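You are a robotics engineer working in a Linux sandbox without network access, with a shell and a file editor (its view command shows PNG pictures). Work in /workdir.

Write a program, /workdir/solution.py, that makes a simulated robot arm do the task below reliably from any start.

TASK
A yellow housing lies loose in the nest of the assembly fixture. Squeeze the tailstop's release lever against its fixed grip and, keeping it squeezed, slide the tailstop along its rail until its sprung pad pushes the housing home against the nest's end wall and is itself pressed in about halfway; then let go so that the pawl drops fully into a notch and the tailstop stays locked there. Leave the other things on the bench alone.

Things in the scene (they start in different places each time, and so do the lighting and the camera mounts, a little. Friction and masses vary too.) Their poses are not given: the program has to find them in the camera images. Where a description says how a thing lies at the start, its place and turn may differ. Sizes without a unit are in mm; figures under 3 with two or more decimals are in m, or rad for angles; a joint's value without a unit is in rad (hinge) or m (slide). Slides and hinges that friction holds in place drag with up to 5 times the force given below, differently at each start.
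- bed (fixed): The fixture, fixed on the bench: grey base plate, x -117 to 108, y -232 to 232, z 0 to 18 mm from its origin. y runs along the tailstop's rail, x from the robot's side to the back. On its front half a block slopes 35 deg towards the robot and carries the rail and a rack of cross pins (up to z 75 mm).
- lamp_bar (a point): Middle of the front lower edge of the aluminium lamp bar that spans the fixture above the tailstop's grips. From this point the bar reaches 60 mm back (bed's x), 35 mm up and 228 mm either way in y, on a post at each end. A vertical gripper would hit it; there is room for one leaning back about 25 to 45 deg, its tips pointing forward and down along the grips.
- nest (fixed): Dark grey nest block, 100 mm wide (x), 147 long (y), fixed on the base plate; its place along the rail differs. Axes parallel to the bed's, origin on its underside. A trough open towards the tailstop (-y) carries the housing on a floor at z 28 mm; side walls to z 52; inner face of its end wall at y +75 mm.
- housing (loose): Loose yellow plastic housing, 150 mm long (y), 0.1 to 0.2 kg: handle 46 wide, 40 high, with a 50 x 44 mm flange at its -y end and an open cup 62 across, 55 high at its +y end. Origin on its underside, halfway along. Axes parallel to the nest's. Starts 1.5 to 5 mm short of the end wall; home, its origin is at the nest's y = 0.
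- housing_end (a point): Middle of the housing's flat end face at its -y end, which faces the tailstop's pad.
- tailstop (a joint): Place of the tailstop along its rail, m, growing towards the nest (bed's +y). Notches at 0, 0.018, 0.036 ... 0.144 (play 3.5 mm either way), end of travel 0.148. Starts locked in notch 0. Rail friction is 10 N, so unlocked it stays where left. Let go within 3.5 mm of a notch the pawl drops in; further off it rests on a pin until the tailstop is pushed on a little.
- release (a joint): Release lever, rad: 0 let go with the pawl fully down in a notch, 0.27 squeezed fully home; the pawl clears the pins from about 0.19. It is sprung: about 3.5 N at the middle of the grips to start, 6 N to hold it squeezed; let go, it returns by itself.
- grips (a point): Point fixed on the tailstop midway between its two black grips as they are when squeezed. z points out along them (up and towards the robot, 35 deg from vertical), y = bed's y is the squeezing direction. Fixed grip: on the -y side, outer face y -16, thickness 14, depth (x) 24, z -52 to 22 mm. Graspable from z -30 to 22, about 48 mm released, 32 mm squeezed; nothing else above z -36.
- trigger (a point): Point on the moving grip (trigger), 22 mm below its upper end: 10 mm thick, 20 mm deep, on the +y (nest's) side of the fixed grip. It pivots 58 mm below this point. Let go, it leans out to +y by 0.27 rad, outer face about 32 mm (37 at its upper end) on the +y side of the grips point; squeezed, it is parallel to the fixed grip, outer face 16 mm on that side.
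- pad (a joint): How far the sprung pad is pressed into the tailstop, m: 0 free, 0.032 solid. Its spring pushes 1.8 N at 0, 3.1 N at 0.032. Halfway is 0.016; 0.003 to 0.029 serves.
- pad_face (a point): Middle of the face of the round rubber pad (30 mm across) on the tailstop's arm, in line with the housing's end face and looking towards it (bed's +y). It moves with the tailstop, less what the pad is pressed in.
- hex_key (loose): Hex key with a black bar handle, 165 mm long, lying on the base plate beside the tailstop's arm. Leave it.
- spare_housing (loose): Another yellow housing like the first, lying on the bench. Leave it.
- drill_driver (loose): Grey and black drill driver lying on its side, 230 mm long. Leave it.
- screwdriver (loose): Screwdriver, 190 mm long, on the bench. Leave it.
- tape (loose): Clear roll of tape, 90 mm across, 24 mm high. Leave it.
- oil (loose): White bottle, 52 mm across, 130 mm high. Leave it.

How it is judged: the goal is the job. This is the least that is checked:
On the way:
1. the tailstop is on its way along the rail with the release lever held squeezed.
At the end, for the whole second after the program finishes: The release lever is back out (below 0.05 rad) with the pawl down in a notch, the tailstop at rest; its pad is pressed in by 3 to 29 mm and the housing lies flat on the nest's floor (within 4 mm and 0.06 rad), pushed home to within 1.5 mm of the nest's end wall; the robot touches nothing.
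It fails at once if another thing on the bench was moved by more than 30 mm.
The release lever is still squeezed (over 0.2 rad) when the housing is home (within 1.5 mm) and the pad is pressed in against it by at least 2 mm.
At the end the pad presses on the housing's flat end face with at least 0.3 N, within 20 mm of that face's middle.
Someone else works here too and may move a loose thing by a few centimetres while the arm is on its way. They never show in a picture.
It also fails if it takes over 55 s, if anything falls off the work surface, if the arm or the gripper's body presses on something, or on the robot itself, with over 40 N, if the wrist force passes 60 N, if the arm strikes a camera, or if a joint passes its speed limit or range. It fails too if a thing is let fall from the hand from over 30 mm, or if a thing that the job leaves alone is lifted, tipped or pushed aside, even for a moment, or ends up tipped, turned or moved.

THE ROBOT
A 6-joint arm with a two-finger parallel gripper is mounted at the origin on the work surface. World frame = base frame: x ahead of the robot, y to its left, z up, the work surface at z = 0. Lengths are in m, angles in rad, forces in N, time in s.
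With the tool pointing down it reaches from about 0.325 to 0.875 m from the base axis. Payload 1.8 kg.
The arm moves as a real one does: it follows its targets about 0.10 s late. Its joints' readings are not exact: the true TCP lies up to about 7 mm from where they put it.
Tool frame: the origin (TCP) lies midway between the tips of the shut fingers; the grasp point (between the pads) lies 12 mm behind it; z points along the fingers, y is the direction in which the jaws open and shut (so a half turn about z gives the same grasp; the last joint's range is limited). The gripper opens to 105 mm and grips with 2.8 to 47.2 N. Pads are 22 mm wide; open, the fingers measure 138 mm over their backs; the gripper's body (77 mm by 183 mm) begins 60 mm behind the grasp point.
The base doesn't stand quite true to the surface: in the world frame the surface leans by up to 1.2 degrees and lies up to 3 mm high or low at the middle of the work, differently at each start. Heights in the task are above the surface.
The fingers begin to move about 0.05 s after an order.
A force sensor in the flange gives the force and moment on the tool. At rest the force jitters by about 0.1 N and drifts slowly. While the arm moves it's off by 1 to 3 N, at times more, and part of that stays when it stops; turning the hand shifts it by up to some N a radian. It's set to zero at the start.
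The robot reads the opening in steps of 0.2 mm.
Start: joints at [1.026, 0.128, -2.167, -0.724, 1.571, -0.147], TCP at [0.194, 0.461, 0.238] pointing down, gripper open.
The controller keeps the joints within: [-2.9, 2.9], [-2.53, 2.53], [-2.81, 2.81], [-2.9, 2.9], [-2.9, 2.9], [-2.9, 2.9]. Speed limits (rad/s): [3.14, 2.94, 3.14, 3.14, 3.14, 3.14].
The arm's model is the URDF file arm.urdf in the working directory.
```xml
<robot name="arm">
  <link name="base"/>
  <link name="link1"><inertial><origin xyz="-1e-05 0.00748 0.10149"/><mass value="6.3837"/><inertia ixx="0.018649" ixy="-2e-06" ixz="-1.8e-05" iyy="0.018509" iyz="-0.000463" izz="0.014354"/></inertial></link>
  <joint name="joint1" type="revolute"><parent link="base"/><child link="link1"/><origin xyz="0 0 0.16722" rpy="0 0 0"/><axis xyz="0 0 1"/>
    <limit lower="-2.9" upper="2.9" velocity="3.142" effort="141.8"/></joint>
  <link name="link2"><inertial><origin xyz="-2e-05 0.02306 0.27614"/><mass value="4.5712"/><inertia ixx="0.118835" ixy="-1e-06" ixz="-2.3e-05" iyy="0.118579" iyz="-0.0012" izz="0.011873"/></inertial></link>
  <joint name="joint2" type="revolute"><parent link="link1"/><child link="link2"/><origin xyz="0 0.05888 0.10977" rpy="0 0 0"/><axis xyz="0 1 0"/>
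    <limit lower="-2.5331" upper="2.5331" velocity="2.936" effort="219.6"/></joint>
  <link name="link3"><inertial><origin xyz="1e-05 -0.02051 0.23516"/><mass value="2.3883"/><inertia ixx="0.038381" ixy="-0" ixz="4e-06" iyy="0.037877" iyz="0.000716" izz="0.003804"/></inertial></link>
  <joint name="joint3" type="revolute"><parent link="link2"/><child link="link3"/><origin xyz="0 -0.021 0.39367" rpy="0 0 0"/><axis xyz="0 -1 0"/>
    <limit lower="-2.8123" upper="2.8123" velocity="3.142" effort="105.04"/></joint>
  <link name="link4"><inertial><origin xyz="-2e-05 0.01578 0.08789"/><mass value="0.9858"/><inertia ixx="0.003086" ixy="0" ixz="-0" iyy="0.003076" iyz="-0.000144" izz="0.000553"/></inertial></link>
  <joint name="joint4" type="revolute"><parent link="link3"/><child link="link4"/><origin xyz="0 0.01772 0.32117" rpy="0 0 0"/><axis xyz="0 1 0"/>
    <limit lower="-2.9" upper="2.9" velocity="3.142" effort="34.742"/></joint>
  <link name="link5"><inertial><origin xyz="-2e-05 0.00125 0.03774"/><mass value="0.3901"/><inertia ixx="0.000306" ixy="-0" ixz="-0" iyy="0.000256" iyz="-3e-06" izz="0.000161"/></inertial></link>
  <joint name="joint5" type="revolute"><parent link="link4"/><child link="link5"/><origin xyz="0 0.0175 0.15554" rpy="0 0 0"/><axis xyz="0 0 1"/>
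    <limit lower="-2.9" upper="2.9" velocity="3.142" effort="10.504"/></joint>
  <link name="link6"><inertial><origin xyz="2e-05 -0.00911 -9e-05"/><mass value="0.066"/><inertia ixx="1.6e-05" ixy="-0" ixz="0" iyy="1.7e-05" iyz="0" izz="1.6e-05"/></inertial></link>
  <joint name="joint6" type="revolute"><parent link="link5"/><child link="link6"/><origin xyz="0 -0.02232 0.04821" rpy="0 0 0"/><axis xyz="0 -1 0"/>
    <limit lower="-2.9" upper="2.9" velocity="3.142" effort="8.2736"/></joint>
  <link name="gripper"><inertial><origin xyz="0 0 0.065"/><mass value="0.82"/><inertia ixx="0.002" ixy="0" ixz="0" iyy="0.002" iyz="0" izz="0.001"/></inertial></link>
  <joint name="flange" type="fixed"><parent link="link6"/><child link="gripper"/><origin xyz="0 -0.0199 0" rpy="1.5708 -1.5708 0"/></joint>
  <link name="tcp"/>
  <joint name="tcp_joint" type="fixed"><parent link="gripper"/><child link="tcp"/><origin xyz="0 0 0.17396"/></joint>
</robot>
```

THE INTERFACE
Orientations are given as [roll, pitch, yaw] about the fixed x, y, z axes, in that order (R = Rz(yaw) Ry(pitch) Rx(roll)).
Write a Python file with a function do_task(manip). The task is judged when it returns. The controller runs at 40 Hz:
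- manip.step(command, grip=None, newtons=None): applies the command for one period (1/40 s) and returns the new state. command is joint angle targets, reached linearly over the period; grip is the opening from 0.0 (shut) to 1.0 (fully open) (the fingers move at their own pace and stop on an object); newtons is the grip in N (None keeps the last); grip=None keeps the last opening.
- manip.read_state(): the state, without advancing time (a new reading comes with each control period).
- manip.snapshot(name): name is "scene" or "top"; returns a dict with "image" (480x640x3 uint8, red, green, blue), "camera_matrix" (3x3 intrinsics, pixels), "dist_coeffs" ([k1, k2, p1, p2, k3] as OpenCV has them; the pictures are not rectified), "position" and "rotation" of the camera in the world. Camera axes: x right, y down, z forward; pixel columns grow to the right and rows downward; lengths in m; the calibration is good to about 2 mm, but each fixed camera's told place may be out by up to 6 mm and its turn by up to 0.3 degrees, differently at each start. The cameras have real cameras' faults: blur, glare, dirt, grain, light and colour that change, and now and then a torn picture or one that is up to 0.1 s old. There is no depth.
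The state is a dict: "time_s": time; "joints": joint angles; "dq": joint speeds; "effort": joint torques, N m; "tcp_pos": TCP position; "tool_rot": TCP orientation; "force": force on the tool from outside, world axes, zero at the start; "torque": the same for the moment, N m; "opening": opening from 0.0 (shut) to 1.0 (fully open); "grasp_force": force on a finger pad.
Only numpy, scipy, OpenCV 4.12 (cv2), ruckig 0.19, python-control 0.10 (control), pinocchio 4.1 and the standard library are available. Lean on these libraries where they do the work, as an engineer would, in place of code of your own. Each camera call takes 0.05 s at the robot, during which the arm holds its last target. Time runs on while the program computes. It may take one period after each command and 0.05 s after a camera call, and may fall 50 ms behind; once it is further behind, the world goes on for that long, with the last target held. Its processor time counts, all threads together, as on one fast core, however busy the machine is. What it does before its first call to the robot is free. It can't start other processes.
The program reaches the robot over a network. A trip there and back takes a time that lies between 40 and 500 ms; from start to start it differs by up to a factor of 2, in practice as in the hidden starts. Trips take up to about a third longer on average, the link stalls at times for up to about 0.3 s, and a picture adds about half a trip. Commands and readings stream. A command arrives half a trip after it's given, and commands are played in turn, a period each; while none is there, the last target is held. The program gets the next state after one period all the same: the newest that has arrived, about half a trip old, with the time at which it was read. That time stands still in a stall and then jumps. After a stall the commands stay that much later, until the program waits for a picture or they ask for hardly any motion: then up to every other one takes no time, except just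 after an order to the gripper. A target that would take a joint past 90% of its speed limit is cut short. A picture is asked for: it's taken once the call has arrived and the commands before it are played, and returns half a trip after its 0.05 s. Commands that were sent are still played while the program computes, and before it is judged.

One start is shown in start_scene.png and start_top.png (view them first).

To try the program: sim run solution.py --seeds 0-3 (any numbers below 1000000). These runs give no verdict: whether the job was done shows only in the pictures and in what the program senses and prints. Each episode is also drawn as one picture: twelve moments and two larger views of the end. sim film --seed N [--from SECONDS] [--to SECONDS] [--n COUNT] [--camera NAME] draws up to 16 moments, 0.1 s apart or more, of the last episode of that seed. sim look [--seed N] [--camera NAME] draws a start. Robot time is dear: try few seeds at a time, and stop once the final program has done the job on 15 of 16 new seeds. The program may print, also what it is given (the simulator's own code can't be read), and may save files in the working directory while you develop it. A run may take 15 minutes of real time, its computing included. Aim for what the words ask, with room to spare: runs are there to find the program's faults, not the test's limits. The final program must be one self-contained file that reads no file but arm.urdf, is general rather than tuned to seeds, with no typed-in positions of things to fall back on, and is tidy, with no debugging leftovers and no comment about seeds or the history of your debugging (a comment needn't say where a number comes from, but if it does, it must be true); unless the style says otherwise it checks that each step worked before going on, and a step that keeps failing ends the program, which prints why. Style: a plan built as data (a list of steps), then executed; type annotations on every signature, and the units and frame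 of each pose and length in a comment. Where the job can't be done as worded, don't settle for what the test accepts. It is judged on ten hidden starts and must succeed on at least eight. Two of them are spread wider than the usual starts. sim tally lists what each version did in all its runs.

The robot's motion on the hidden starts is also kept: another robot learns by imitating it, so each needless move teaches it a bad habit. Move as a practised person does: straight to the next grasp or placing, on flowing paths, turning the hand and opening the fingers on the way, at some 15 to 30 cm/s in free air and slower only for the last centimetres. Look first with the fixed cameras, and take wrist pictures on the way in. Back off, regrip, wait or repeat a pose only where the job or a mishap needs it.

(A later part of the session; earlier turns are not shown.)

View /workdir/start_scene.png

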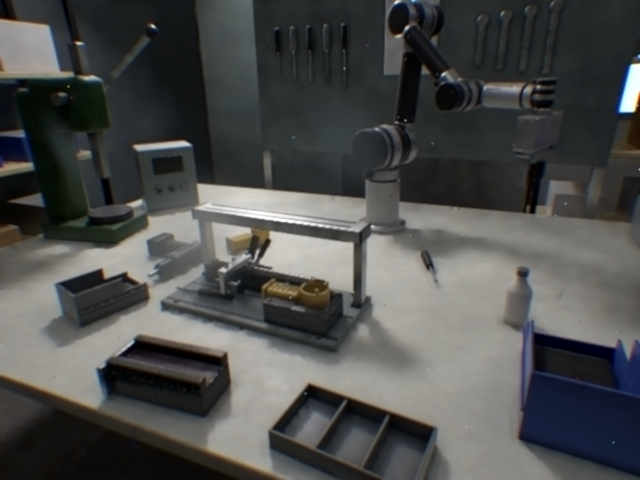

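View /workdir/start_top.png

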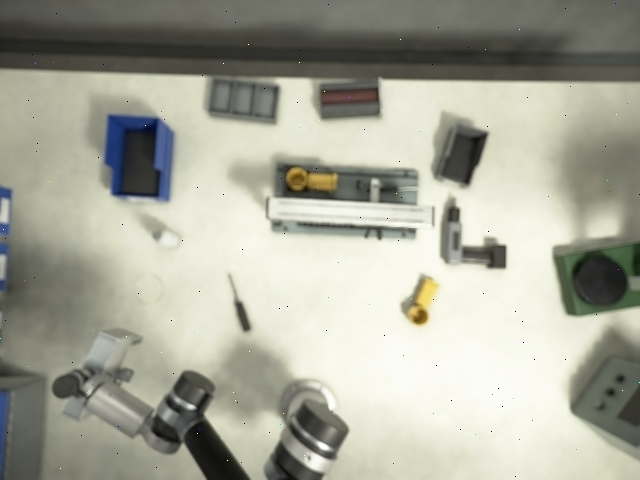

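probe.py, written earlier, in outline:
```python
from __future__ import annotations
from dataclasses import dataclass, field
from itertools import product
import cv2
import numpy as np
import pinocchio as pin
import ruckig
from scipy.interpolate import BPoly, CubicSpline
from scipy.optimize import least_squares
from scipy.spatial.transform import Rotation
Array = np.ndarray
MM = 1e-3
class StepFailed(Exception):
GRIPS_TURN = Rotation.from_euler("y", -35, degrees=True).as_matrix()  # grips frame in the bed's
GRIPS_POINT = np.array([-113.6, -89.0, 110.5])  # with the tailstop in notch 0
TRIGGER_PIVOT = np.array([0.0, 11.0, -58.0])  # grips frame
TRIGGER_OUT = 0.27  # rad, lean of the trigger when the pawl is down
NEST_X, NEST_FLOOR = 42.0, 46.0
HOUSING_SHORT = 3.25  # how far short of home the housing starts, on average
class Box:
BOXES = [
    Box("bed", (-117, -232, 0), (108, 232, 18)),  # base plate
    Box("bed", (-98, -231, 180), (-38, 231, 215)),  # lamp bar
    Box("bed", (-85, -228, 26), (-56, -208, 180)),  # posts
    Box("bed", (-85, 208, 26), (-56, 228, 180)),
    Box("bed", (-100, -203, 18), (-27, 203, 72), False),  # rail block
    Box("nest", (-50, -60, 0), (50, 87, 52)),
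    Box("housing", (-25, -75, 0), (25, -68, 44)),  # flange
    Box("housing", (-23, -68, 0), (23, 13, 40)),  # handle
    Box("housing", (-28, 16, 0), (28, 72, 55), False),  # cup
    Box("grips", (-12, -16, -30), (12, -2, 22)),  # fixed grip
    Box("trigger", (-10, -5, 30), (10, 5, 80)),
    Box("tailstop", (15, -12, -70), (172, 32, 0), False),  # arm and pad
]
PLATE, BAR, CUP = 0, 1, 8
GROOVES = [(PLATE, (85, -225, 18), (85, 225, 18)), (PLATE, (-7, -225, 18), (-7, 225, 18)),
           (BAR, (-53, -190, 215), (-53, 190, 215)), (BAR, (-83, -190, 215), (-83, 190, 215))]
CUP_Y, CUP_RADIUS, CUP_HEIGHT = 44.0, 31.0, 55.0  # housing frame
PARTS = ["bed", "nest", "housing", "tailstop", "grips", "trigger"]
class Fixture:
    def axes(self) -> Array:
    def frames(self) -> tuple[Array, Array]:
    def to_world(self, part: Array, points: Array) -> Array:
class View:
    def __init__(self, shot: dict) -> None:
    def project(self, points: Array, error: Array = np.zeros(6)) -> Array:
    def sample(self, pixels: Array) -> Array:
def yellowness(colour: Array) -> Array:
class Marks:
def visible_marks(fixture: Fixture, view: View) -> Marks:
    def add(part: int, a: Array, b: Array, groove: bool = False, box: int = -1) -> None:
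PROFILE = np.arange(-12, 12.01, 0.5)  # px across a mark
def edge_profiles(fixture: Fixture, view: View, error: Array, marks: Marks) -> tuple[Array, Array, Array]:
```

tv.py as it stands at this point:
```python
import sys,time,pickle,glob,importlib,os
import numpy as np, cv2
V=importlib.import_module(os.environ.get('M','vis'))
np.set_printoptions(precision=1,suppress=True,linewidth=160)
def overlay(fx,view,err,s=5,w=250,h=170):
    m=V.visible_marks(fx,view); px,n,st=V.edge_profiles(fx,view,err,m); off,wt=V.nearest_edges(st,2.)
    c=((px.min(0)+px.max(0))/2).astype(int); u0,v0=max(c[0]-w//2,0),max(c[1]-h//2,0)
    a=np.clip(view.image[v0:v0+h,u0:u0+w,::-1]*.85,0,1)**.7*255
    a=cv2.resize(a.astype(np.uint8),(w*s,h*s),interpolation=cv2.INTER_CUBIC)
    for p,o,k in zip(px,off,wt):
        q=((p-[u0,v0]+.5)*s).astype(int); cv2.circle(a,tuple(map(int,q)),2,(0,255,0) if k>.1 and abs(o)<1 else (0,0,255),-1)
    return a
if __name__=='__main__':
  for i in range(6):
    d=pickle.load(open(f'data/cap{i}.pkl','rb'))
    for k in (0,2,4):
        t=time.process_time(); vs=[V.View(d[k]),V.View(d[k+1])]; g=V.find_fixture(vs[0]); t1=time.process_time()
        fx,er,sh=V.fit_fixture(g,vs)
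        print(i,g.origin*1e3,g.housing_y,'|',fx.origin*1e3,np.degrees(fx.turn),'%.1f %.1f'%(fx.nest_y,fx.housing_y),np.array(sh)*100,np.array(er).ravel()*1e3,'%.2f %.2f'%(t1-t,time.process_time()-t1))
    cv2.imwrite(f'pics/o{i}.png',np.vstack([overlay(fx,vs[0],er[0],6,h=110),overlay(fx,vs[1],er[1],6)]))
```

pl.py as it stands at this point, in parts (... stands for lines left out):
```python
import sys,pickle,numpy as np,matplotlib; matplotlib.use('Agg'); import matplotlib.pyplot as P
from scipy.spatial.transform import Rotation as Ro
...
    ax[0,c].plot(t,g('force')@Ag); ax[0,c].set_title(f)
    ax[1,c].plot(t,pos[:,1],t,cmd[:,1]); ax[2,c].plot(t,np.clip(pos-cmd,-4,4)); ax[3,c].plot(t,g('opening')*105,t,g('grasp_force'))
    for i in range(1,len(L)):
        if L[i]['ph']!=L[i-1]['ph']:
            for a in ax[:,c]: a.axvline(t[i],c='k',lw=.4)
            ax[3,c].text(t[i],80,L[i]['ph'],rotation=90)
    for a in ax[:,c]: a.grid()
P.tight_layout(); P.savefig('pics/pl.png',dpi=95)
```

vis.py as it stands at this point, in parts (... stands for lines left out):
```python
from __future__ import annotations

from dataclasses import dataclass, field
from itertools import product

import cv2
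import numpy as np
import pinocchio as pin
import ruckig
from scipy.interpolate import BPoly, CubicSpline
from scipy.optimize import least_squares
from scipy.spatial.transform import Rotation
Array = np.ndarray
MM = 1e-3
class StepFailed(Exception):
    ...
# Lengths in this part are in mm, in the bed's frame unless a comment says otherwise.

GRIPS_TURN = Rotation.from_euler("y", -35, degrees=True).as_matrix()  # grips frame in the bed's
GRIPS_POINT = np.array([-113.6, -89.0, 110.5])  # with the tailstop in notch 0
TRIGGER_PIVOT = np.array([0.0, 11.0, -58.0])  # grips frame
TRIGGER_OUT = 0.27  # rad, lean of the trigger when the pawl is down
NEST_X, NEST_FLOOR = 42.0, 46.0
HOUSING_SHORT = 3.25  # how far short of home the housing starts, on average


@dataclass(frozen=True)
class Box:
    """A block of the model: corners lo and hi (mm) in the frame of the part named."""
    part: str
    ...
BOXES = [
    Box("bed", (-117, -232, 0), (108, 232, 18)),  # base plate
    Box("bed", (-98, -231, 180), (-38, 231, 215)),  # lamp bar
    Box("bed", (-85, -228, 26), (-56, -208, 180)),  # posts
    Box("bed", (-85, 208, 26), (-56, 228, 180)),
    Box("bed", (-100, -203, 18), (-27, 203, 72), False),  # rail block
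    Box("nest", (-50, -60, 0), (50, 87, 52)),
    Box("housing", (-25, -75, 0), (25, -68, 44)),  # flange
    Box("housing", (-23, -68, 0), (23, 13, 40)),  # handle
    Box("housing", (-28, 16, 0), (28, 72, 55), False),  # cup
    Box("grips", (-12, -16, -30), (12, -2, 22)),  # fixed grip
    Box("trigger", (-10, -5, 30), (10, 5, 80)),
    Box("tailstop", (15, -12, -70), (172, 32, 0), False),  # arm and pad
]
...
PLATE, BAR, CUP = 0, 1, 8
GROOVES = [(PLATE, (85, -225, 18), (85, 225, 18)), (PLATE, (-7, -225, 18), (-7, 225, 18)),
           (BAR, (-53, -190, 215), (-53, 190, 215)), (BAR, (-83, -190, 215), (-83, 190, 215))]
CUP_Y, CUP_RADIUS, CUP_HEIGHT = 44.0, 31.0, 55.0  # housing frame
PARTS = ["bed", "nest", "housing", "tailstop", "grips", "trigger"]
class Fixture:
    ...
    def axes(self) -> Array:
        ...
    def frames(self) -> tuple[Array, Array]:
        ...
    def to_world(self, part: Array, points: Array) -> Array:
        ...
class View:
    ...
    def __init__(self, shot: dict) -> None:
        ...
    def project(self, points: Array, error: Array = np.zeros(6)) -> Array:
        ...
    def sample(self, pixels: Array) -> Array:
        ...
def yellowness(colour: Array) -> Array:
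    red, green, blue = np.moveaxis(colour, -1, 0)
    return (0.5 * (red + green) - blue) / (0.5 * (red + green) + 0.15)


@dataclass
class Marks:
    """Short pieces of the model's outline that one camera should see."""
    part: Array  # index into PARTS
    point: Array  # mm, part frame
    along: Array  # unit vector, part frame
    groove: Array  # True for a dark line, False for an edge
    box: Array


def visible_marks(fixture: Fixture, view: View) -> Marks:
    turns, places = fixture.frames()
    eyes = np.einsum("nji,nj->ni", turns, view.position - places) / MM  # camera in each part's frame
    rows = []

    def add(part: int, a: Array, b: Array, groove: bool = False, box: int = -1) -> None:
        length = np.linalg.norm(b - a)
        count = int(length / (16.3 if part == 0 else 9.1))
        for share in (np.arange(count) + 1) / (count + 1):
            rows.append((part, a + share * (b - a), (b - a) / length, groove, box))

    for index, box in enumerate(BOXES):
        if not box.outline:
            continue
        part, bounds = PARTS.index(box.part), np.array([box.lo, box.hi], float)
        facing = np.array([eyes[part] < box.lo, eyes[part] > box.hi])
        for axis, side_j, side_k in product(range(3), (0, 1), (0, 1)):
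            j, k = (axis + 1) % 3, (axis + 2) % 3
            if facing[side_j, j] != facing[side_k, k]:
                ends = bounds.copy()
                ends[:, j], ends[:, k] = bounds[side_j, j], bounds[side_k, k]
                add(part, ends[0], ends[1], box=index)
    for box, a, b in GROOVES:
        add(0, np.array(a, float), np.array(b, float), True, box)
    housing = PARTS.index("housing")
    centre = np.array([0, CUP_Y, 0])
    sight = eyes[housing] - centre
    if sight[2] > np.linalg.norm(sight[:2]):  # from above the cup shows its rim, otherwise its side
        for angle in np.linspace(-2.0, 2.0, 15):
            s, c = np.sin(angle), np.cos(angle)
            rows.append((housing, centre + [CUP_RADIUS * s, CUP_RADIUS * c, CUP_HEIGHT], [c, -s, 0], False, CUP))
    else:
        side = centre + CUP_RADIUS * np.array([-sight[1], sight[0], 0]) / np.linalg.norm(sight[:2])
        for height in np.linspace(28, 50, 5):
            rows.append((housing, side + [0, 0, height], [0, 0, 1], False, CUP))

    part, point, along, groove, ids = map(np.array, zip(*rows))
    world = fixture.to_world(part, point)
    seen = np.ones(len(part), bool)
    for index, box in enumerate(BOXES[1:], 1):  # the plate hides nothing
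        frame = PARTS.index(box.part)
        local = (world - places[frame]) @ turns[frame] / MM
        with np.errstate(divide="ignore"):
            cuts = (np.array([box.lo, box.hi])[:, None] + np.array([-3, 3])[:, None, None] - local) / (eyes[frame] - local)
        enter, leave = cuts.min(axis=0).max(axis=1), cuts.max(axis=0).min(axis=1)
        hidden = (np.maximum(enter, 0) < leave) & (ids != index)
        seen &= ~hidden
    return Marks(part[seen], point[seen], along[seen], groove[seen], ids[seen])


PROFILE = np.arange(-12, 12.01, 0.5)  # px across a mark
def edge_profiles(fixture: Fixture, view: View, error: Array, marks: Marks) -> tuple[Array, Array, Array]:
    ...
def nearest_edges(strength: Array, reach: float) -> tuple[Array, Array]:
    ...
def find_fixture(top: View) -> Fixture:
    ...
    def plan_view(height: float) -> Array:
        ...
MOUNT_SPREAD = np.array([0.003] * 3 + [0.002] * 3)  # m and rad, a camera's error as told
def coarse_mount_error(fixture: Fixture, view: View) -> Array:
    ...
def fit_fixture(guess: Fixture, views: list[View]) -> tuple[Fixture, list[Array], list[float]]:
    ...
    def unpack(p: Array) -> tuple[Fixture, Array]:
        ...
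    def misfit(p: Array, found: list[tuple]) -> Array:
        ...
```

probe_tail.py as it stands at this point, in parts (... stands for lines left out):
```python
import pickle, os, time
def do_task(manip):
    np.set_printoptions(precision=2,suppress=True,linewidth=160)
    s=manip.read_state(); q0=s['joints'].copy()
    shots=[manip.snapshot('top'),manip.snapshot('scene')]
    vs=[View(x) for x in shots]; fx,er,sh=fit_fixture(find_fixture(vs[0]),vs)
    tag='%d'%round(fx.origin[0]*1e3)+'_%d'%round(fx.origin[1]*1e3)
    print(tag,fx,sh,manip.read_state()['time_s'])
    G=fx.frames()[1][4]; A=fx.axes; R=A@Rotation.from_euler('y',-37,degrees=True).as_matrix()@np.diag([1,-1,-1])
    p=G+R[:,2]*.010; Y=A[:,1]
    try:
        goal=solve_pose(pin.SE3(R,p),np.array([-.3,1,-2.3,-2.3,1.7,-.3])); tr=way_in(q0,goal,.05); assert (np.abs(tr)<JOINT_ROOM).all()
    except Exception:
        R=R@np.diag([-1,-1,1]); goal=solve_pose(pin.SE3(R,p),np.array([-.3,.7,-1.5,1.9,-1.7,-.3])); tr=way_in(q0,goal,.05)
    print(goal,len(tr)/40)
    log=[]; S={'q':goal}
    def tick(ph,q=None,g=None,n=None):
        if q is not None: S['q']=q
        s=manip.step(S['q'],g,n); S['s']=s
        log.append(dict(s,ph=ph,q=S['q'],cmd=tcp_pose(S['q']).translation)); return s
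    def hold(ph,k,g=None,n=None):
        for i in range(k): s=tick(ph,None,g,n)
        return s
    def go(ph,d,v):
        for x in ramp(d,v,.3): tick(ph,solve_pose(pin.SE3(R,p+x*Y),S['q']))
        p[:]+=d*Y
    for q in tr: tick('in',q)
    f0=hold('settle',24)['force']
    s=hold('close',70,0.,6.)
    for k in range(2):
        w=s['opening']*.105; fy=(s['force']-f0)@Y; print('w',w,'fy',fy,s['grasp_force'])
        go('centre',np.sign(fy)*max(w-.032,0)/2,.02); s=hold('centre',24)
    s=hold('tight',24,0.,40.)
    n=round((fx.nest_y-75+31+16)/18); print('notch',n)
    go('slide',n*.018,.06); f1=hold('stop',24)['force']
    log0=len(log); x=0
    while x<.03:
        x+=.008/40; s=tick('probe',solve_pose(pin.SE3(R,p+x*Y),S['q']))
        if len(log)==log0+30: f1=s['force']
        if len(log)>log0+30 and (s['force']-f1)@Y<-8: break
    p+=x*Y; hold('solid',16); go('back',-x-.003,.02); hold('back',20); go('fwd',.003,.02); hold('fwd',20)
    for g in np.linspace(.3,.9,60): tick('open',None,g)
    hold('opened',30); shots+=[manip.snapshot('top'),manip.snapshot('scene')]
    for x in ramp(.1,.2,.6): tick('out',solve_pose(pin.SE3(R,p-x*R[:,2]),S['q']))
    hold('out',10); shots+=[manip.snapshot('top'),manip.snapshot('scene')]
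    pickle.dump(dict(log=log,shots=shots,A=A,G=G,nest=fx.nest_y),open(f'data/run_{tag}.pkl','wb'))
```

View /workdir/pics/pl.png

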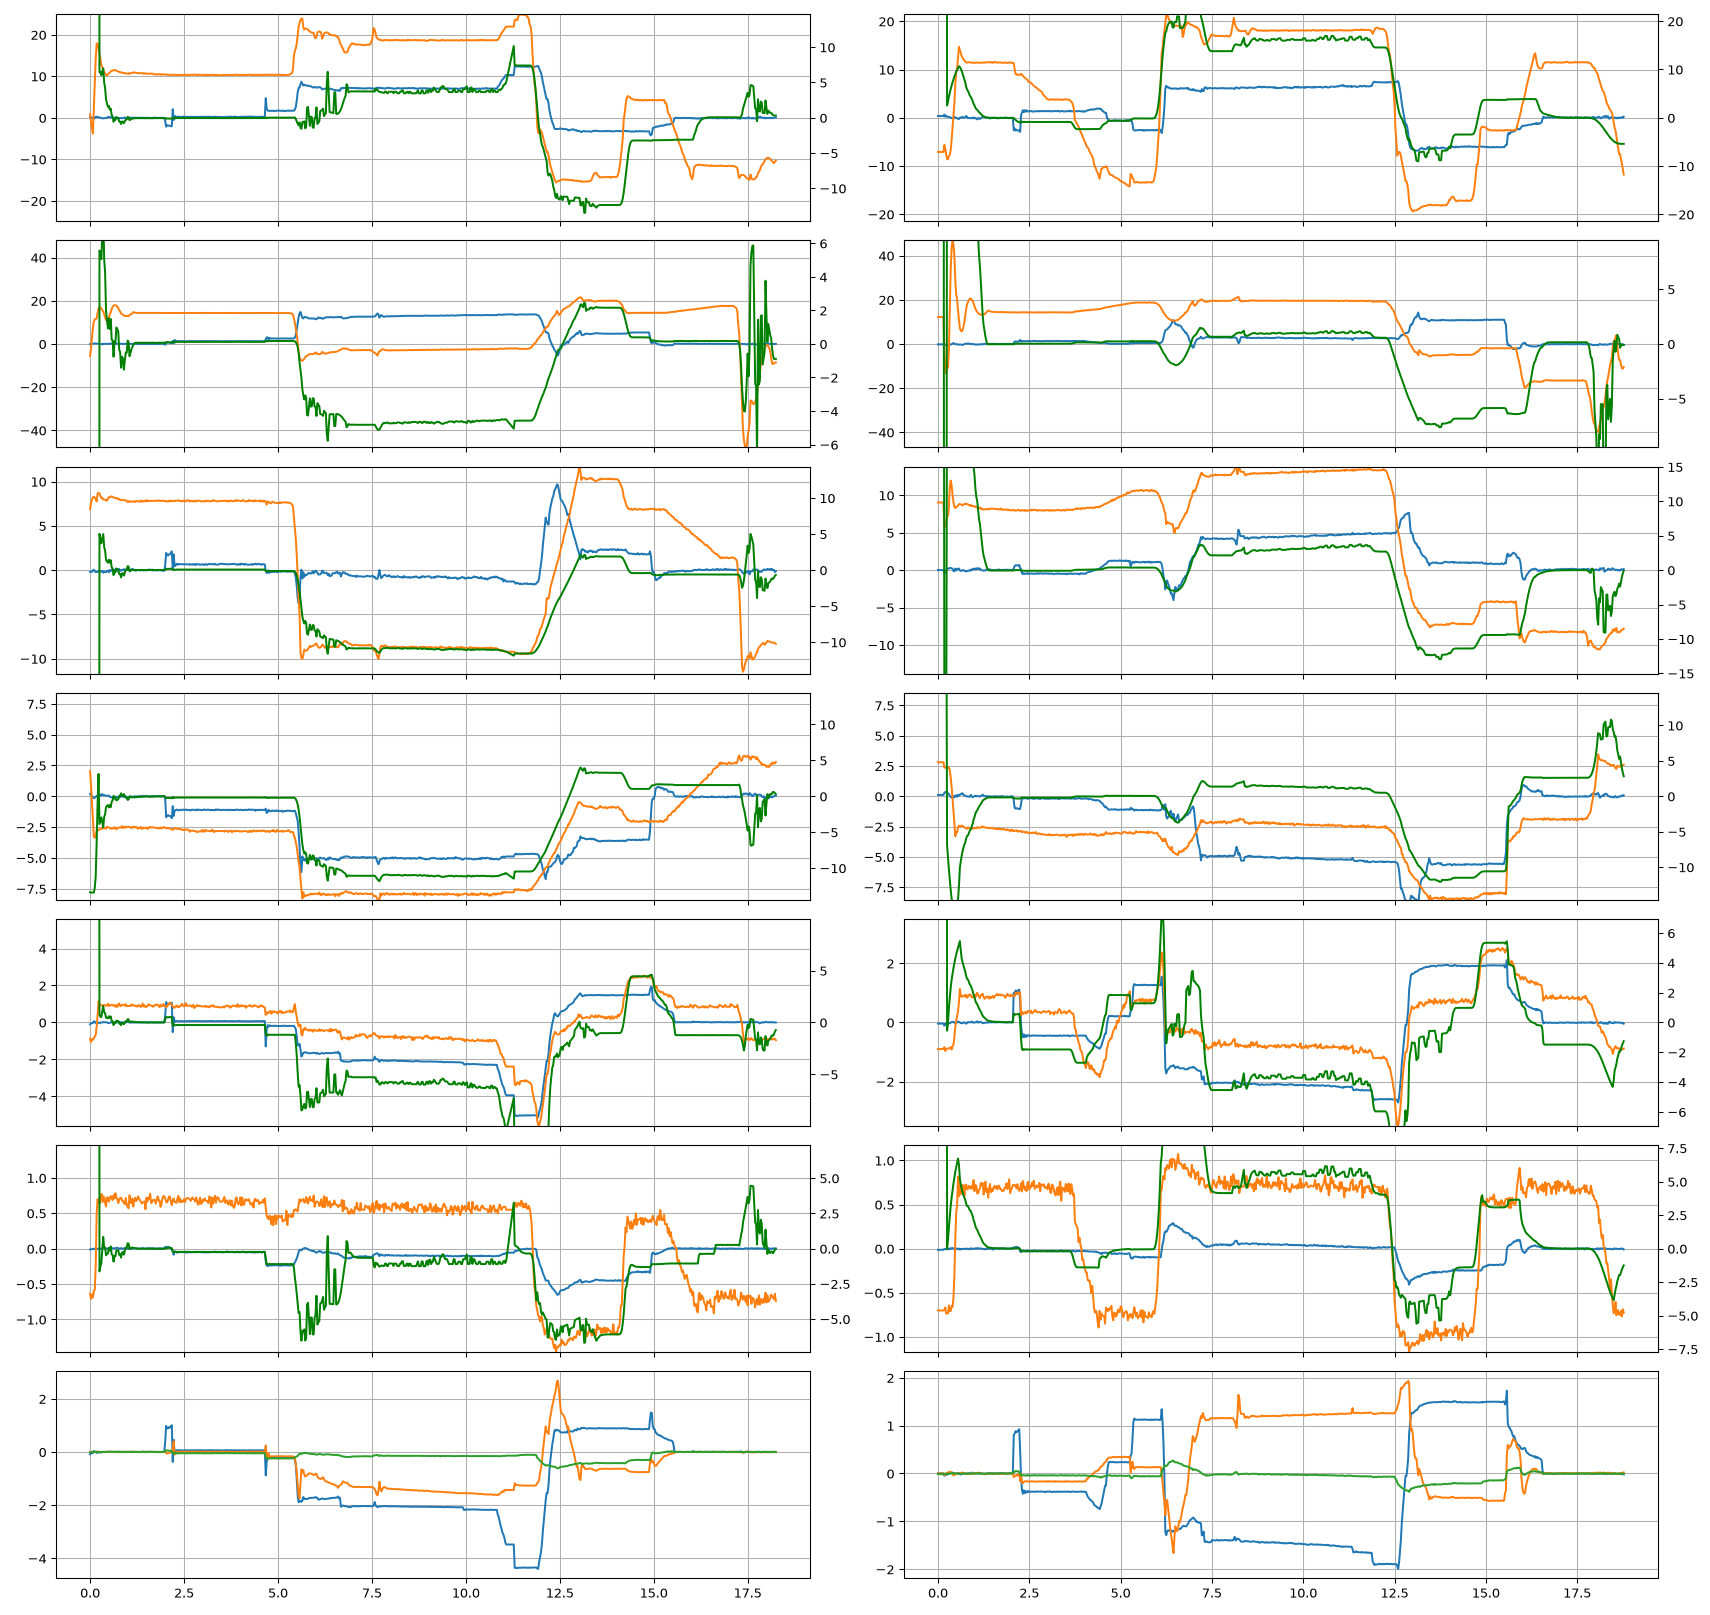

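```bash
cd /workdir; cat > idn.py <<'E'
import sys,pickle
from probe import *
import tv
np.set_printoptions(precision=2,suppress=True,linewidth=160)
ims=[]
for f in sys.argv[1:]:
    D=pickle.load(open(f,'rb')); L=D['log']
    def at(ph):
        i=max(k for k,l in enumerate(L) if l['ph']==ph); S=L[i-3:i+1]; q=S[-1]['joints']
        return np.mean([l['effort'] for l in S],0)-pin.computeGeneralizedGravity(MODEL,DATA,q), S[-1]['q']-q
    P=[at(p) for p in('tight','stop','back','fwd')]
    for j in range(6):
        e=[p[1][j] for p in P]; t=[p[0][j] for p in P]; c=np.polyfit(e,t,1); print(j,c,np.polyval(c,e)-t)
    # friction in free motion
    S=[l for l in L if l['ph']=='in']; q=np.array([l['joints'] for l in S]); dq=np.array([l['dq'] for l in S]); ef=np.array([l['effort']-pin.computeGeneralizedGravity(MODEL,DATA,l['joints']) for l in S])
    S=[l for l in L if l['ph'] in('probe','back')]; f0=[l for l in L if l['ph']=='settle'][-1]
    fr=[]
    for l in S:
        J=pin.computeFrameJacobian(MODEL,DATA,l['joints'],MODEL.getFrameId('gripper'),pin.LOCAL_WORLD_ALIGNED)
        fr.append(l['effort']-pin.computeGeneralizedGravity(MODEL,DATA,l['joints'])+J.T@np.r_[l['force']-f0['force'],l['torque']-f0['torque']])
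    print('fric probe',np.mean(fr[60:110],0),'back',np.mean(fr[-32:-22],0),'settle',at('settle')[0])
    sh=D['shots']; vs=[View(x) for x in sh[:2]]; fx,er,_=fit_fixture(find_fixture(vs[0]),vs)
    for k in (1,5):
        v=View(sh[k]); best=[]
        for tr in (np.arange(-4,4,.5) if k==1 else np.arange(64,82,.5)):
            fx.travel=tr; fx.lean=.27; m=visible_marks(fx,v); _,_,st=edge_profiles(fx,v,er[1],m); best.append((st[m.part==4,24].mean(),tr))
        fx.travel=max(best)[1]; b=[]
        for le in np.arange(0,.36,.01):
            fx.lean=le; m=visible_marks(fx,v); _,_,st=edge_profiles(fx,v,er[1],m); b.append((st[m.part==5,24].mean(),le))
        fx.lean=max(b)[1]; print(max(best),max(b))
    ims.append(tv.overlay(fx,v,er[1],6,200,130))
cv2.imwrite('pics/pl.png',np.vstack(ims))
E
python3 idn.py data/run_556_-8.pkl data/run_663_-34.pkl
```

View /workdir/pics/pl.png

```text
0 [1975.98   10.29] [ 0.02  0.14  0.12 -0.28]
1 [3294.05   13.18] [-0.56  0.13  0.32  0.1 ]
2 [1481.46    7.59] [-0.22  0.01  0.09  0.13]
3 [484.16  -2.59] [ 0.15 -0.03 -0.07 -0.06]
4 [323.58   0.91] [-0.03 -0.15  0.29 -0.11]
5 [317.54   0.78] [ 0.01  0.01  0.   -0.02]
fric probe [ 11.54 -15.76  -7.95  -2.92   1.29   0.67] back [-12.12  15.9    8.31   2.66  -1.19  -0.7 ] settle [10.6  14.38  7.81 -2.57  0.94  0.72]
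(np.float64(0.33939623832702637), np.float64(0.5)) (np.float64(0.3445951971742842), np.float64(0.27))
(np.float64(0.2946454081684351), np.float64(74.0)) (np.float64(0.3499010279774666), np.float64(0.15))
0 [2038.11  -11.13] [ 1.99  0.01 -1.05 -0.95]
1 [3322.16   17.61] [-0.3   0.27 -0.08  0.11]
2 [1489.25    9.8 ] [-0.31  0.27  0.04  0.01]
3 [486.    -2.87] [ 0.11 -0.09  0.   -0.02]
4 [318.08   0.54] [ 0.2  -0.13  0.12 -0.18]
5 [336.29  -0.59] [ 0.15  0.06 -0.09 -0.12]
fric probe [11.76 16.89  8.63  2.77  1.31  0.68] back [-11.94 -15.82  -8.2   -2.87  -1.22  -0.68] settle [11.52 14.46  8.18 -2.67  0.89  0.7 ]
(np.float64(0.37419795617461205), np.float64(1.0)) (np.float64(0.394163054227829), np.float64(0.26))
(np.float64(0.39699022844433784), np.float64(71.0)) (np.float64(0.3958037465810776), np.float64(0.27))
```

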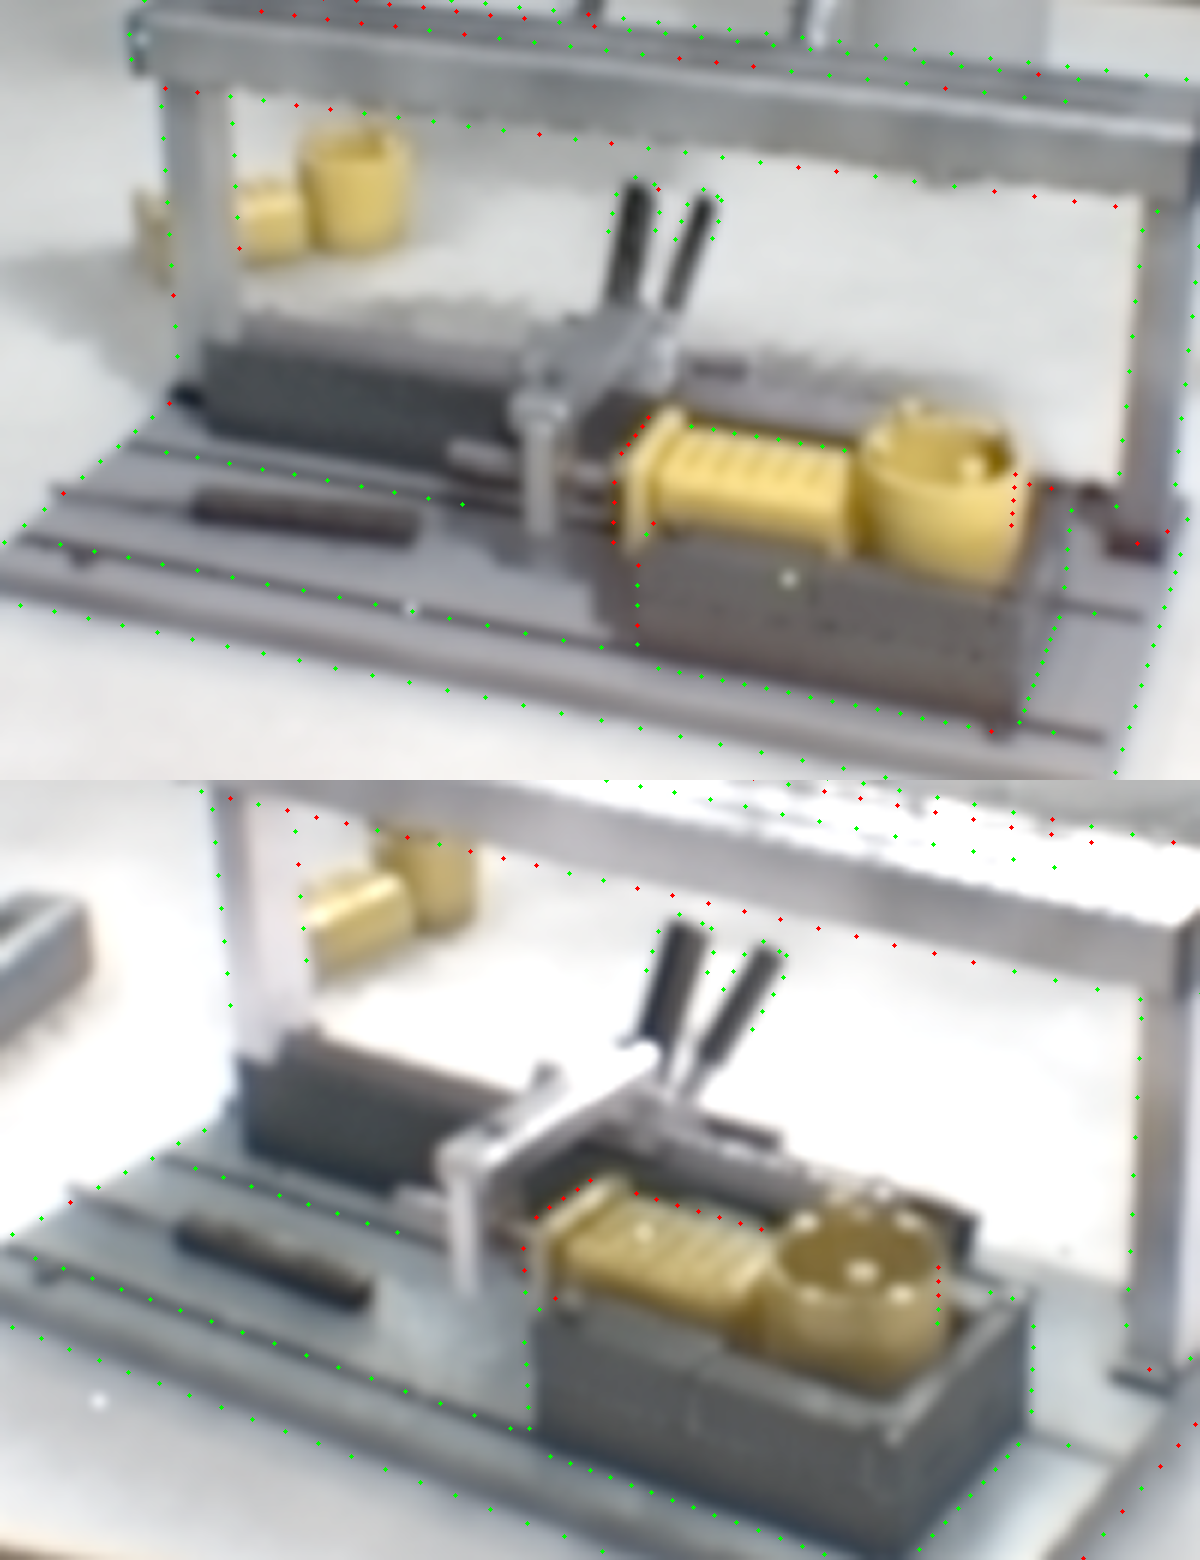

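```bash
cd /workdir; python3 - <<'E'
s=open('vis.py').read()
s=s.replace("from dataclasses import dataclass, field\nfrom itertools import product\n","from collections.abc import Callable, Iterable\nfrom dataclasses import dataclass, field, replace\nfrom itertools import product\nfrom typing import Any\n")
s+='''

def read_tailstop(fixture: Fixture, view: View, error: Array) -> tuple[Fixture, float]:
    """The fixture with its travel, trigger and housing as the picture has them, and how clear the grips were."""
    def match(state: Fixture, part: str, name: str, values: Array) -> tuple[Fixture, float]:
        marks = visible_marks(state, view)
        marks = marks.subset(marks.part == PARTS.index(part))
        if len(marks.part) == 0:
            return state, 0.0
        trials = [replace(state, **{name: float(value)}) for value in values]
        scores = [np.sqrt(edge_profiles(trial, view, error, marks)[2][:, len(PROFILE) // 2]).mean() for trial in trials]
        return trials[int(np.argmax(scores))], float(max(scores))

    fixture, clarity = match(fixture, "grips", "travel", fixture.travel + np.arange(-14, 14.1, 0.5))
    fixture, _ = match(fixture, "trigger", "lean", np.arange(0.04, 0.34, 0.01))
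    fixture, _ = match(fixture, "housing", "housing_y", fixture.nest_y + np.arange(-10, 5.1, 0.5))
    return fixture, clarity
'''
s=s.replace("""    box: Array

""","""
    def subset(self, keep: Array) -> Marks:
        return Marks(self.part[keep], self.point[keep], self.along[keep], self.groove[keep])

""")
s=s.replace("return Marks(part[seen], point[seen], along[seen], groove[seen], ids[seen])","return Marks(part, point, along, groove).subset(seen)")
s=s.replace("HOUSING_SHORT = 3.25","NOTCH_PITCH, LAST_NOTCH = 18.0, 8\nPAD_FACE_Y = -28.8  # free, with the tailstop in notch 0\nPAD_HALFWAY, HOUSING_HALF = 16.0, 75.0\nHOUSING_SHORT = 3.25")
open('vis.py','w').write(s)
E
cat > job.py <<'E'


def straight_line(start: Array, goal: pin.SE3, speed: float) -> Array:
    """Joint targets that take the TCP straight from where start puts it to goal."""
    first, path = tcp_pose(start), [start]
    for share in np.linspace(0, 1, 12)[1:]:
        path.append(solve_pose(pin.SE3.Interpolate(first, goal, share), path[-1]))
    return timed(np.array(path), np.full(len(path), speed))


def shifted(pose: pin.SE3, shift: Array) -> pin.SE3:
    """The pose moved by shift (m, world)."""
    return pin.SE3(pose.rotation, pose.translation + shift)


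class Arm:
    """The robot, with the last command and the newest state kept."""

    def __init__(self, manip: Any) -> None:
        self.manip = manip
        self.state = manip.read_state()
        self.history = [self.state]  # distinct states, oldest first
        self.command = np.array(self.state["joints"])
        self.force_zero = np.zeros(3)  # N, world: the sensor's reading with nothing touched

    def tick(self, command: Array | None = None, opening: float | None = None, newtons: float | None = None) -> None:
        """One control period; opening is in m."""
        if command is not None:
            self.command = command
        self.state = self.manip.step(self.command, None if opening is None else opening / FULL_OPENING, newtons)
        if self.state["time_s"] > self.history[-1]["time_s"]:
            self.history.append(self.state)

    def follow(self, targets: Iterable[Array], force_limit: float) -> None:
        for target in targets:
            self.tick(target)
            if np.linalg.norm(self.force) > force_limit:
                self.tick(np.array(self.state["joints"]))
                raise StepFailed(f"the hand met something ({np.linalg.norm(self.force):.0f} N)")

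    def wait(self, done: Callable[[], bool], seconds: float) -> bool:
        """Hold the last command until done() or for that long; whether it came true."""
        for _ in range(round(seconds / PERIOD)):
            if done():
                return True
            self.tick()
        return done()

    def recent(self, key: str, count: int = 4) -> Array:
        return np.array([state[key] for state in self.history[-count:]])

    @property
    def force(self) -> Array:
        return self.state["force"] - self.force_zero

    @property
    def width(self) -> float:
        return self.state["opening"] * FULL_OPENING

    @property
    def still(self) -> bool:
        return bool(np.ptp(self.recent("tcp_pos"), axis=0).max() < 0.0002)


# ---------------------------------------------------------------- the job

HAND_LEAN = np.radians(37)  # from vertical: a little more than the grips', to clear the lamp bar
TIP_DEPTH = 0.010  # TCP beyond the grips point, along the fingers
TRIGGER_FIRST = 0.003  # the hand arrives this far to the bed's -y, so the trigger is home before the fixed grip is met
RUN_IN, RUN_OUT = 0.05, 0.09  # straight stretches along the fingers
SQUEEZED_WIDTH, CLEAR_WIDTH = 0.0319, 0.095
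LIGHT_GRIP, FIRM_GRIP = 4.5, 36.0  # the light grip works the lever but cannot shift the tailstop
TOUCH = 0.4  # N on a pad
SLIDE_SPEED, SLIDE_ACCELERATION = 0.08, 0.2  # m/s, m/s^2
LEAST_DRAG, FORCE_LIMIT = 11.0, 55.0
SIDE_GIVE = 8e-5  # m/s per N: how the hand yields across the rail
NOTCH_AIMS = (-1.0, -3.0, 1.5, -5.0)  # mm from the notch, first try and later tries
JOINT_STIFFNESS = np.array([2000.0, 3300.0, 1485.0, 485.0, 320.0, 325.0])  # N m/rad, servos, measured
JOINT_FRICTION = np.array([11.7, 15.8, 8.2, 2.8, 1.1, 0.68])  # N m, measured
# The wrist as it is at the start, then turned over: the hand's turn in the grips frame, and a seed posture.
WRISTS = ((np.diag([1.0, -1.0, -1.0]), np.array([0.0, 1.0, -2.3, -2.3, 1.6, 0.0])),
          (np.diag([-1.0, 1.0, -1.0]), np.array([0.0, 0.7, -1.5, 1.9, -1.6, 0.0])))


@dataclass
class Job:
    """What is known so far."""
    arm: Arm
    fixture: Fixture | None = None
    mount_errors: list[Array] = field(default_factory=list)  # top camera, scene camera
    notch: int = 0
    misses: int = 0  # times the pawl did not drop
    hand_turn: Array | None = None  # one of WRISTS, once chosen
    rail_zero: float | None = None  # m along the rail: the TCP's reading when it holds the grips in notch 0
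    grips_place: float = 0.0  # m along the rail: the TCP's reading when it holds the grips where they are
    trigger_reach: float = 0.0  # m from the grips point to where a finger first met the trigger
    drag: float = LEAST_DRAG

    @property
    def rail(self) -> Array:
        """Unit vector along the rail towards the nest, world."""
        return self.fixture.axes[:, 1]

    @property
    def aim(self) -> float:
        """Travel (mm) at which to let go."""
        return self.notch * NOTCH_PITCH + NOTCH_AIMS[self.misses % len(NOTCH_AIMS)]

    def pad_pressed(self, travel: float) -> float:
        """How far (mm) the pad is pressed in at that travel (mm), with the housing home."""
        return PAD_FACE_Y + travel - (self.fixture.nest_y - HOUSING_HALF)

    def grasp_pose(self, hand_turn: Array) -> pin.SE3:
        """The TCP's pose (world) with the open fingers either side of the grips."""
        turn = self.fixture.axes @ Rotation.from_euler("y", -HAND_LEAN).as_matrix() @ hand_turn
        grips = self.fixture.frames()[1][PARTS.index("grips")]
        return pin.SE3(turn, grips + TIP_DEPTH * turn[:, 2] - TRIGGER_FIRST * self.rail)

    def finger_place(self, state: dict) -> float:
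        """Where (m along the rail) the pad on the trigger's side is."""
        return state["tcp_pos"] @ self.rail + state["opening"] * FULL_OPENING / 2


def look(job: Job) -> None:
    """Find the fixture and choose the notch that presses the pad in nearest to halfway."""
    views = [View(job.arm.manip.snapshot(name)) for name in ("top", "scene")]
    fixture, errors, shares = fit_fixture(job.fixture or find_fixture(views[0]), views)
    if min(shares) < 0.35 or np.mean(shares) < 0.5:
        raise StepFailed(f"the fixture's outline is not clear (matched {shares[0]:.0%} and {shares[1]:.0%})")
    job.fixture, job.mount_errors = fixture, errors
    job.notch = round((PAD_HALFWAY - job.pad_pressed(NOTCH_AIMS[0])) / NOTCH_PITCH)
    if not 1 <= job.notch <= LAST_NOTCH:
        raise StepFailed("no notch suits where the nest is")


def first_way_in(job: Job) -> Array:
    """Joint targets to the grips. The wrist turns over only if the job does not fit the joints' range otherwise."""
    for hand_turn, seed in WRISTS:
        pose = job.grasp_pose(hand_turn)
        let_go_at = shifted(pose, job.aim * MM * job.rail)
        try:
            goal = solve_pose(pose, seed)
            targets = way_in(job.arm.command, goal, RUN_IN)
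            later = [solve_pose(shifted(let_go_at, -back * pose.rotation[:, 2]), goal) for back in (0, RUN_OUT)]
        except StepFailed:
            continue
        if (np.abs(np.vstack([targets, later])) < JOINT_ROOM).all():
            job.hand_turn = hand_turn
            return targets
    raise StepFailed("the grips are out of the arm's reach")


def reach(job: Job) -> None:
    """Bring the open fingers either side of the grips."""
    arm = job.arm
    if job.hand_turn is None:
        arm.follow(first_way_in(job), 25.0)
    else:
        arm.follow(straight_line(arm.command, job.grasp_pose(job.hand_turn), 2 * NEAR_SPEED), 25.0)


def squeeze(job: Job) -> None:
    """Close lightly; the width, and which finger bears, tell where the grips are."""
    arm, first = job.arm, len(job.arm.history)
    arm.tick(opening=0.0, newtons=LIGHT_GRIP)
    stopped = arm.wait(lambda: arm.recent("grasp_force").min() > 0.8 * LIGHT_GRIP
                       and np.ptp(arm.recent("opening")) * FULL_OPENING < 0.0005, 2.5)
    if not stopped or not SQUEEZED_WIDTH - 0.002 < arm.width < SQUEEZED_WIDTH + 0.030:
        raise StepFailed(f"the fingers did not close on both grips ({arm.width / MM:.0f} mm)")
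    states = arm.history[first - 1:]
    met = next(index for index, state in enumerate(states) if state["grasp_force"] > TOUCH)
    arm.force_zero = np.median([state["force"] for state in states[max(met - 4, 0):max(met, 1)]], axis=0)
    on_trigger = (arm.recent("force").mean(axis=0) - arm.force_zero) @ job.rail > LIGHT_GRIP
    gap = max(arm.width - SQUEEZED_WIDTH, 0.0) / 2
    job.grips_place = arm.state["tcp_pos"] @ job.rail + (gap if on_trigger else -gap)
    if job.rail_zero is None:
        job.rail_zero = job.grips_place - job.fixture.travel * MM
        job.trigger_reach = job.finger_place(states[met]) - job.grips_place
    if not on_trigger and gap > 0.001:  # the fixed grip stopped the fingers before the trigger was home
        centred = shifted(tcp_pose(arm.command), -gap * job.rail)
        arm.follow(straight_line(arm.command, centred, NEAR_SPEED), 25.0)
        if not arm.wait(lambda: arm.width < SQUEEZED_WIDTH + 0.003 and arm.still, 2.0):
            raise StepFailed("the lever does not squeeze home")


def push(job: Job, goal: float) -> None:
    """Take the squeezed grips to goal (m along the rail, as the TCP reads), tightening on the way.

    In contact the servos act as plain springs. The targets are therefore set ahead by the stretch
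    that joint friction and the rail's drag take up, and the hand yields to forces across the rail.
    """
    arm, rail = job.arm, job.rail
    joints = arm.recent("joints").mean(axis=0)
    start = tcp_pose(joints)
    here = start.translation @ rail
    way = np.sign(goal - here)
    stretch_at_rest = arm.command - joints
    torque_at_rest = arm.recent("effort").mean(axis=0) - pin.computeGeneralizedGravity(MODEL, DATA, joints)
    run = here + way * ramp(abs(goal - here), SLIDE_SPEED, SLIDE_ACCELERATION)
    aside, firmness = np.zeros(3), 0.0
    for count in range(len(run) + round(1.5 / PERIOD)):
        place = run[min(count, len(run) - 1)]
        force = arm.force
        if np.linalg.norm(force) > FORCE_LIMIT:
            arm.tick(np.array(arm.state["joints"]))
            raise StepFailed(f"the tailstop is stuck ({np.linalg.norm(force):.0f} N)")
        if way * (place - job.grips_place) > -0.001:
            firmness = min(firmness + PERIOD / 0.15, 1.0)
        if way * (arm.state["tcp_pos"] @ rail - job.grips_place) > 0.002:
            if arm.width > SQUEEZED_WIDTH + 0.006 and arm.state["grasp_force"] > 0.9 * FIRM_GRIP:
                arm.tick(np.array(arm.state["joints"]))
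                raise StepFailed("the lever is not held squeezed")
        if count < len(run) or not arm.still:
            job.drag += 0.15 * (max(-way * force @ rail, LEAST_DRAG) - job.drag)
        aside += SIDE_GIVE * PERIOD * (force - (force @ rail) * rail)
        joints = solve_pose(shifted(start, (place - here) * rail + aside), joints)
        jacobian = pin.computeFrameJacobian(MODEL, DATA, joints, TCP, pin.LOCAL_WORLD_ALIGNED)
        along = np.r_[way * rail, 0, 0, 0]
        rates = np.linalg.solve(jacobian, along)  # rad/m
        torque = JOINT_FRICTION * np.tanh(rates / 0.05) + firmness * job.drag * jacobian.T @ along
        stretch = stretch_at_rest + smoothstep((count + 1) * PERIOD / 0.25) * (torque - torque_at_rest) / JOINT_STIFFNESS
        arm.tick(joints + stretch, newtons=LIGHT_GRIP + firmness * (FIRM_GRIP - LIGHT_GRIP))
        arrived = abs(arm.state["tcp_pos"] @ rail - goal) < min(0.003, 0.5 * abs(goal - here))
        if count >= len(run) and arrived and arm.still:
            break
    job.grips_place = arm.state["tcp_pos"] @ rail
    job.fixture.travel = (job.grips_place - job.rail_zero) / MM


def slide(job: Job) -> None:
    """Slide the tailstop to the chosen notch with the lever held squeezed."""
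    for _ in range(3):
        push(job, job.rail_zero + job.aim * MM)
        if abs(job.fixture.travel - job.aim) < 1.3:
            return
    raise StepFailed(f"the tailstop stopped at {job.fixture.travel:.1f} mm, not {job.aim:.1f} mm")


def open_hand(job: Job) -> None:
    """Slacken the arm and open the fingers at a pace the trigger can follow."""
    arm = job.arm
    pushing, slack = arm.command, np.array(arm.state["joints"])
    for count, width in enumerate(np.arange(arm.width - 0.006, CLEAR_WIDTH, 0.09 * PERIOD)):
        arm.tick(pushing + smoothstep((count + 1) * PERIOD / 0.15) * (slack - pushing), max(width, 0.0))
    arm.tick(opening=CLEAR_WIDTH)
    if not arm.wait(lambda: arm.width > CLEAR_WIDTH - 0.015, 2.0):
        raise StepFailed("the fingers do not open")


def let_go(job: Job) -> None:
    """Let the lever out. With the pawl down, the trigger follows the finger as far as it first stood."""
    first = len(job.arm.history)
    open_hand(job)
    states = job.arm.history[first - 1:]
    last_touch = max((index for index, state in enumerate(states[:-1]) if state["grasp_force"] > TOUCH), default=0)
    short = job.trigger_reach - (job.finger_place(states[last_touch + 1]) - job.grips_place)
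    if short > 0.003:
        job.misses += 1
        raise StepFailed(f"the pawl rests on a pin (trigger {short / MM:.0f} mm short)")


def withdraw(job: Job) -> None:
    """Draw the hand back along the fingers."""
    arm = job.arm
    pose = tcp_pose(arm.command)
    targets = straight_line(arm.command, shifted(pose, -RUN_OUT * pose.rotation[:, 2]), 0.2)
    arm.follow(targets, FORCE_LIMIT)


def inspect(job: Job) -> None:
    """See that the lever is out, the tailstop in its notch and the housing home."""
    for _ in range(3):
        seen, clarity = read_tailstop(job.fixture, View(job.arm.manip.snapshot("scene")), job.mount_errors[1])
        pad, short = job.pad_pressed(seen.travel), seen.nest_y - seen.housing_y
        found = f"travel {seen.travel:.1f} mm, trigger out {seen.lean:.2f} rad, pad in {pad:.0f} mm, housing {short:.1f} mm short"
        if clarity > 0.25 and seen.lean > TRIGGER_OUT - 0.06 and abs(seen.travel - job.notch * NOTCH_PITCH) < 6 and short < 3.5:
            print(f"Locked in notch {job.notch}: {found}.")
            return
    job.misses += 1
    raise StepFailed(f"the picture does not show the job done ({found})")


@dataclass(frozen=True)
class Step:
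    name: str
    action: Callable[[Job], None]
    recovery: tuple[Callable[[Job], None], ...] = ()  # done before the action is tried again
    tries: int = 3


PLAN = [
    Step("find the fixture", look, tries=5),
    Step("reach for the grips", reach, (withdraw, look)),
    Step("squeeze the lever", squeeze, (open_hand, withdraw, look, reach)),
    Step("slide to the notch", slide, (open_hand, squeeze)),
    Step("let the pawl drop", let_go, (squeeze, slide), tries=len(NOTCH_AIMS)),
    Step("withdraw the hand", withdraw, tries=1),
    Step("check the result", inspect, (reach, squeeze, slide, let_go, withdraw), tries=2),
]


def carry_out(step: Step, job: Job) -> bool:
    """Try a step until it works or its tries are used up; whether it worked."""
    for attempt in range(step.tries):
        try:
            for action in (*(step.recovery if attempt else ()), step.action):
                action(job)
            return True
        except StepFailed as reason:
            print(f"Could not {step.name}: {reason}.")
    return False


def do_task(manip: Any) -> None:
    job = Job(Arm(manip))
    for step in PLAN:
        if not carry_out(step, job):
            print(f"Giving up at the step '{step.name}'.")
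            return
E
cat > dbg_tail.py <<'E'


import pickle, sys, traceback
_do = do_task
class Spy:
    def __init__(s,m): s.m=m; s.log=[]; s.shots=[]; s.job=None
    def read_state(s): return s.m.read_state()
    def snapshot(s,n): p=s.m.snapshot(n); s.shots.append(p); return p
    def step(s,q,g=None,n=None):
        r=s.m.step(q,g,n); f=sys._getframe(1)
        while f.f_code.co_name not in('reach','squeeze','push','open_hand','withdraw','extra'): f=f.f_back
        s.job=f.f_locals['job']; s.log.append(dict(r,ph=f.f_code.co_name,q=q,cmd=tcp_pose(q).translation)); return r
_push,_sq,_lg=push,squeeze,open_hand
def push(job,goal):
    n=len(job.arm.history); _push(job,goal); F=np.array([s['force']-job.arm.force_zero for s in job.arm.history[n:]])@job.fixture.axes@GRIPS_TURN
    print('  push: aim %.1f got %.1f drag %.1f'%(job.aim,job.fixture.travel,job.drag),'peak',np.abs(F).max(0).round(0),'end',F[-1].round(0),'t %.1f'%job.arm.state['time_s'])
def open_hand(job):
    n=len(job.arm.history); _lg(job); S=job.arm.history[n-1:]; k=max((i for i,s in enumerate(S[:-1]) if s['grasp_force']>TOUCH),default=0)
    print('  trigger in %.1f out %.1f'%(job.trigger_reach*1e3,(job.finger_place(S[k+1])-job.grips_place)*1e3))
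def do_task(manip):
    spy=Spy(manip)
    try: _do(spy)
    except Exception: traceback.print_exc(file=sys.stdout)
    j=spy.job
    if j is None: pickle.dump(dict(shots=spy.shots),open('data/fail_%d.pkl'%(spy.shots[0]['position'][0]*1e5),'wb')); return
    fx=j.fixture; tag='%d_%d'%tuple(np.round(fx.origin[:2]*1e3)); G=replace(fx,travel=0).frames()[1][4]
    print('  ',tag,np.degrees(fx.turn).round(1),'nest %.1f'%fx.nest_y,'flip',j.hand_turn[0,0]<0,'yerr %.1f'%((j.rail_zero-G@j.rail)*1e3))
    pickle.dump(dict(log=spy.log,shots=spy.shots,A=fx.axes,G=G,nest=fx.nest_y),open(f'data/run_{tag}.pkl','wb'))
E
cat > win_tail.py <<'E'

def extra(job):
    global NOTCH_AIMS
    for a in (2.,1.,-3.,-4.,-5.,-6.,-1.):
        NOTCH_AIMS=(a,); squeeze(job); slide(job); open_hand(job)
        for i in range(8): job.arm.tick()
PLAN.insert(5,Step('x',extra,tries=1))
E
cat > build.sh <<'E'
cat vis.py mot.py job.py > solution.py; cat solution.py dbg_tail.py > dbg.py
E
sh build.sh; cat dbg.py win_tail.py > win.py; sim run dbg.py --seeds 3-4
```

```text
seed 3: ran (10.87 s, 0.25 s of it while the program computed)
  peaks (forces smoothed over 0.04 s; joint_speed as a share of its limit): {'wrist_N': 15.9, 'joint_speed': 0.5}
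  printed:
      push: aim 71.0 got 71.3 drag 14.2 peak [ 4. 15. 16.] end [  3. -14.  -0.] t 7.3
      trigger in 36.2 out 36.9
    Locked in notch 4: travel 71.3 mm, trigger out 0.27 rad, pad in 8 mm, housing -1.0 mm short.
       556_-8 [-0.  -1.9  2.2] nest 109.0 flip True yerr -0.1
seed 4: ran (11.54 s, 0.23 s of it while the program computed)
  peaks (forces smoothed over 0.04 s; joint_speed as a share of its limit): {'wrist_N': 19.96, 'joint_speed': 0.49}
  printed:
      push: aim 71.0 got 71.0 drag 14.4 peak [ 7. 15. 18.] end [ -1. -14.  -4.] t 7.8
      trigger in 35.4 out 37.2
    Locked in notch 4: travel 71.5 mm, trigger out 0.26 rad, pad in 11 mm, housing -0.5 mm short.
       663_-34 [-0.1 -0.3 -9.6] nest 106.4 flip True yerr -0.7
seed 3 drawn, picture: /workdir/pics/film_10_3.png
seed 4 drawn, picture: /workdir/pics/film_10_4.png
2 run
```

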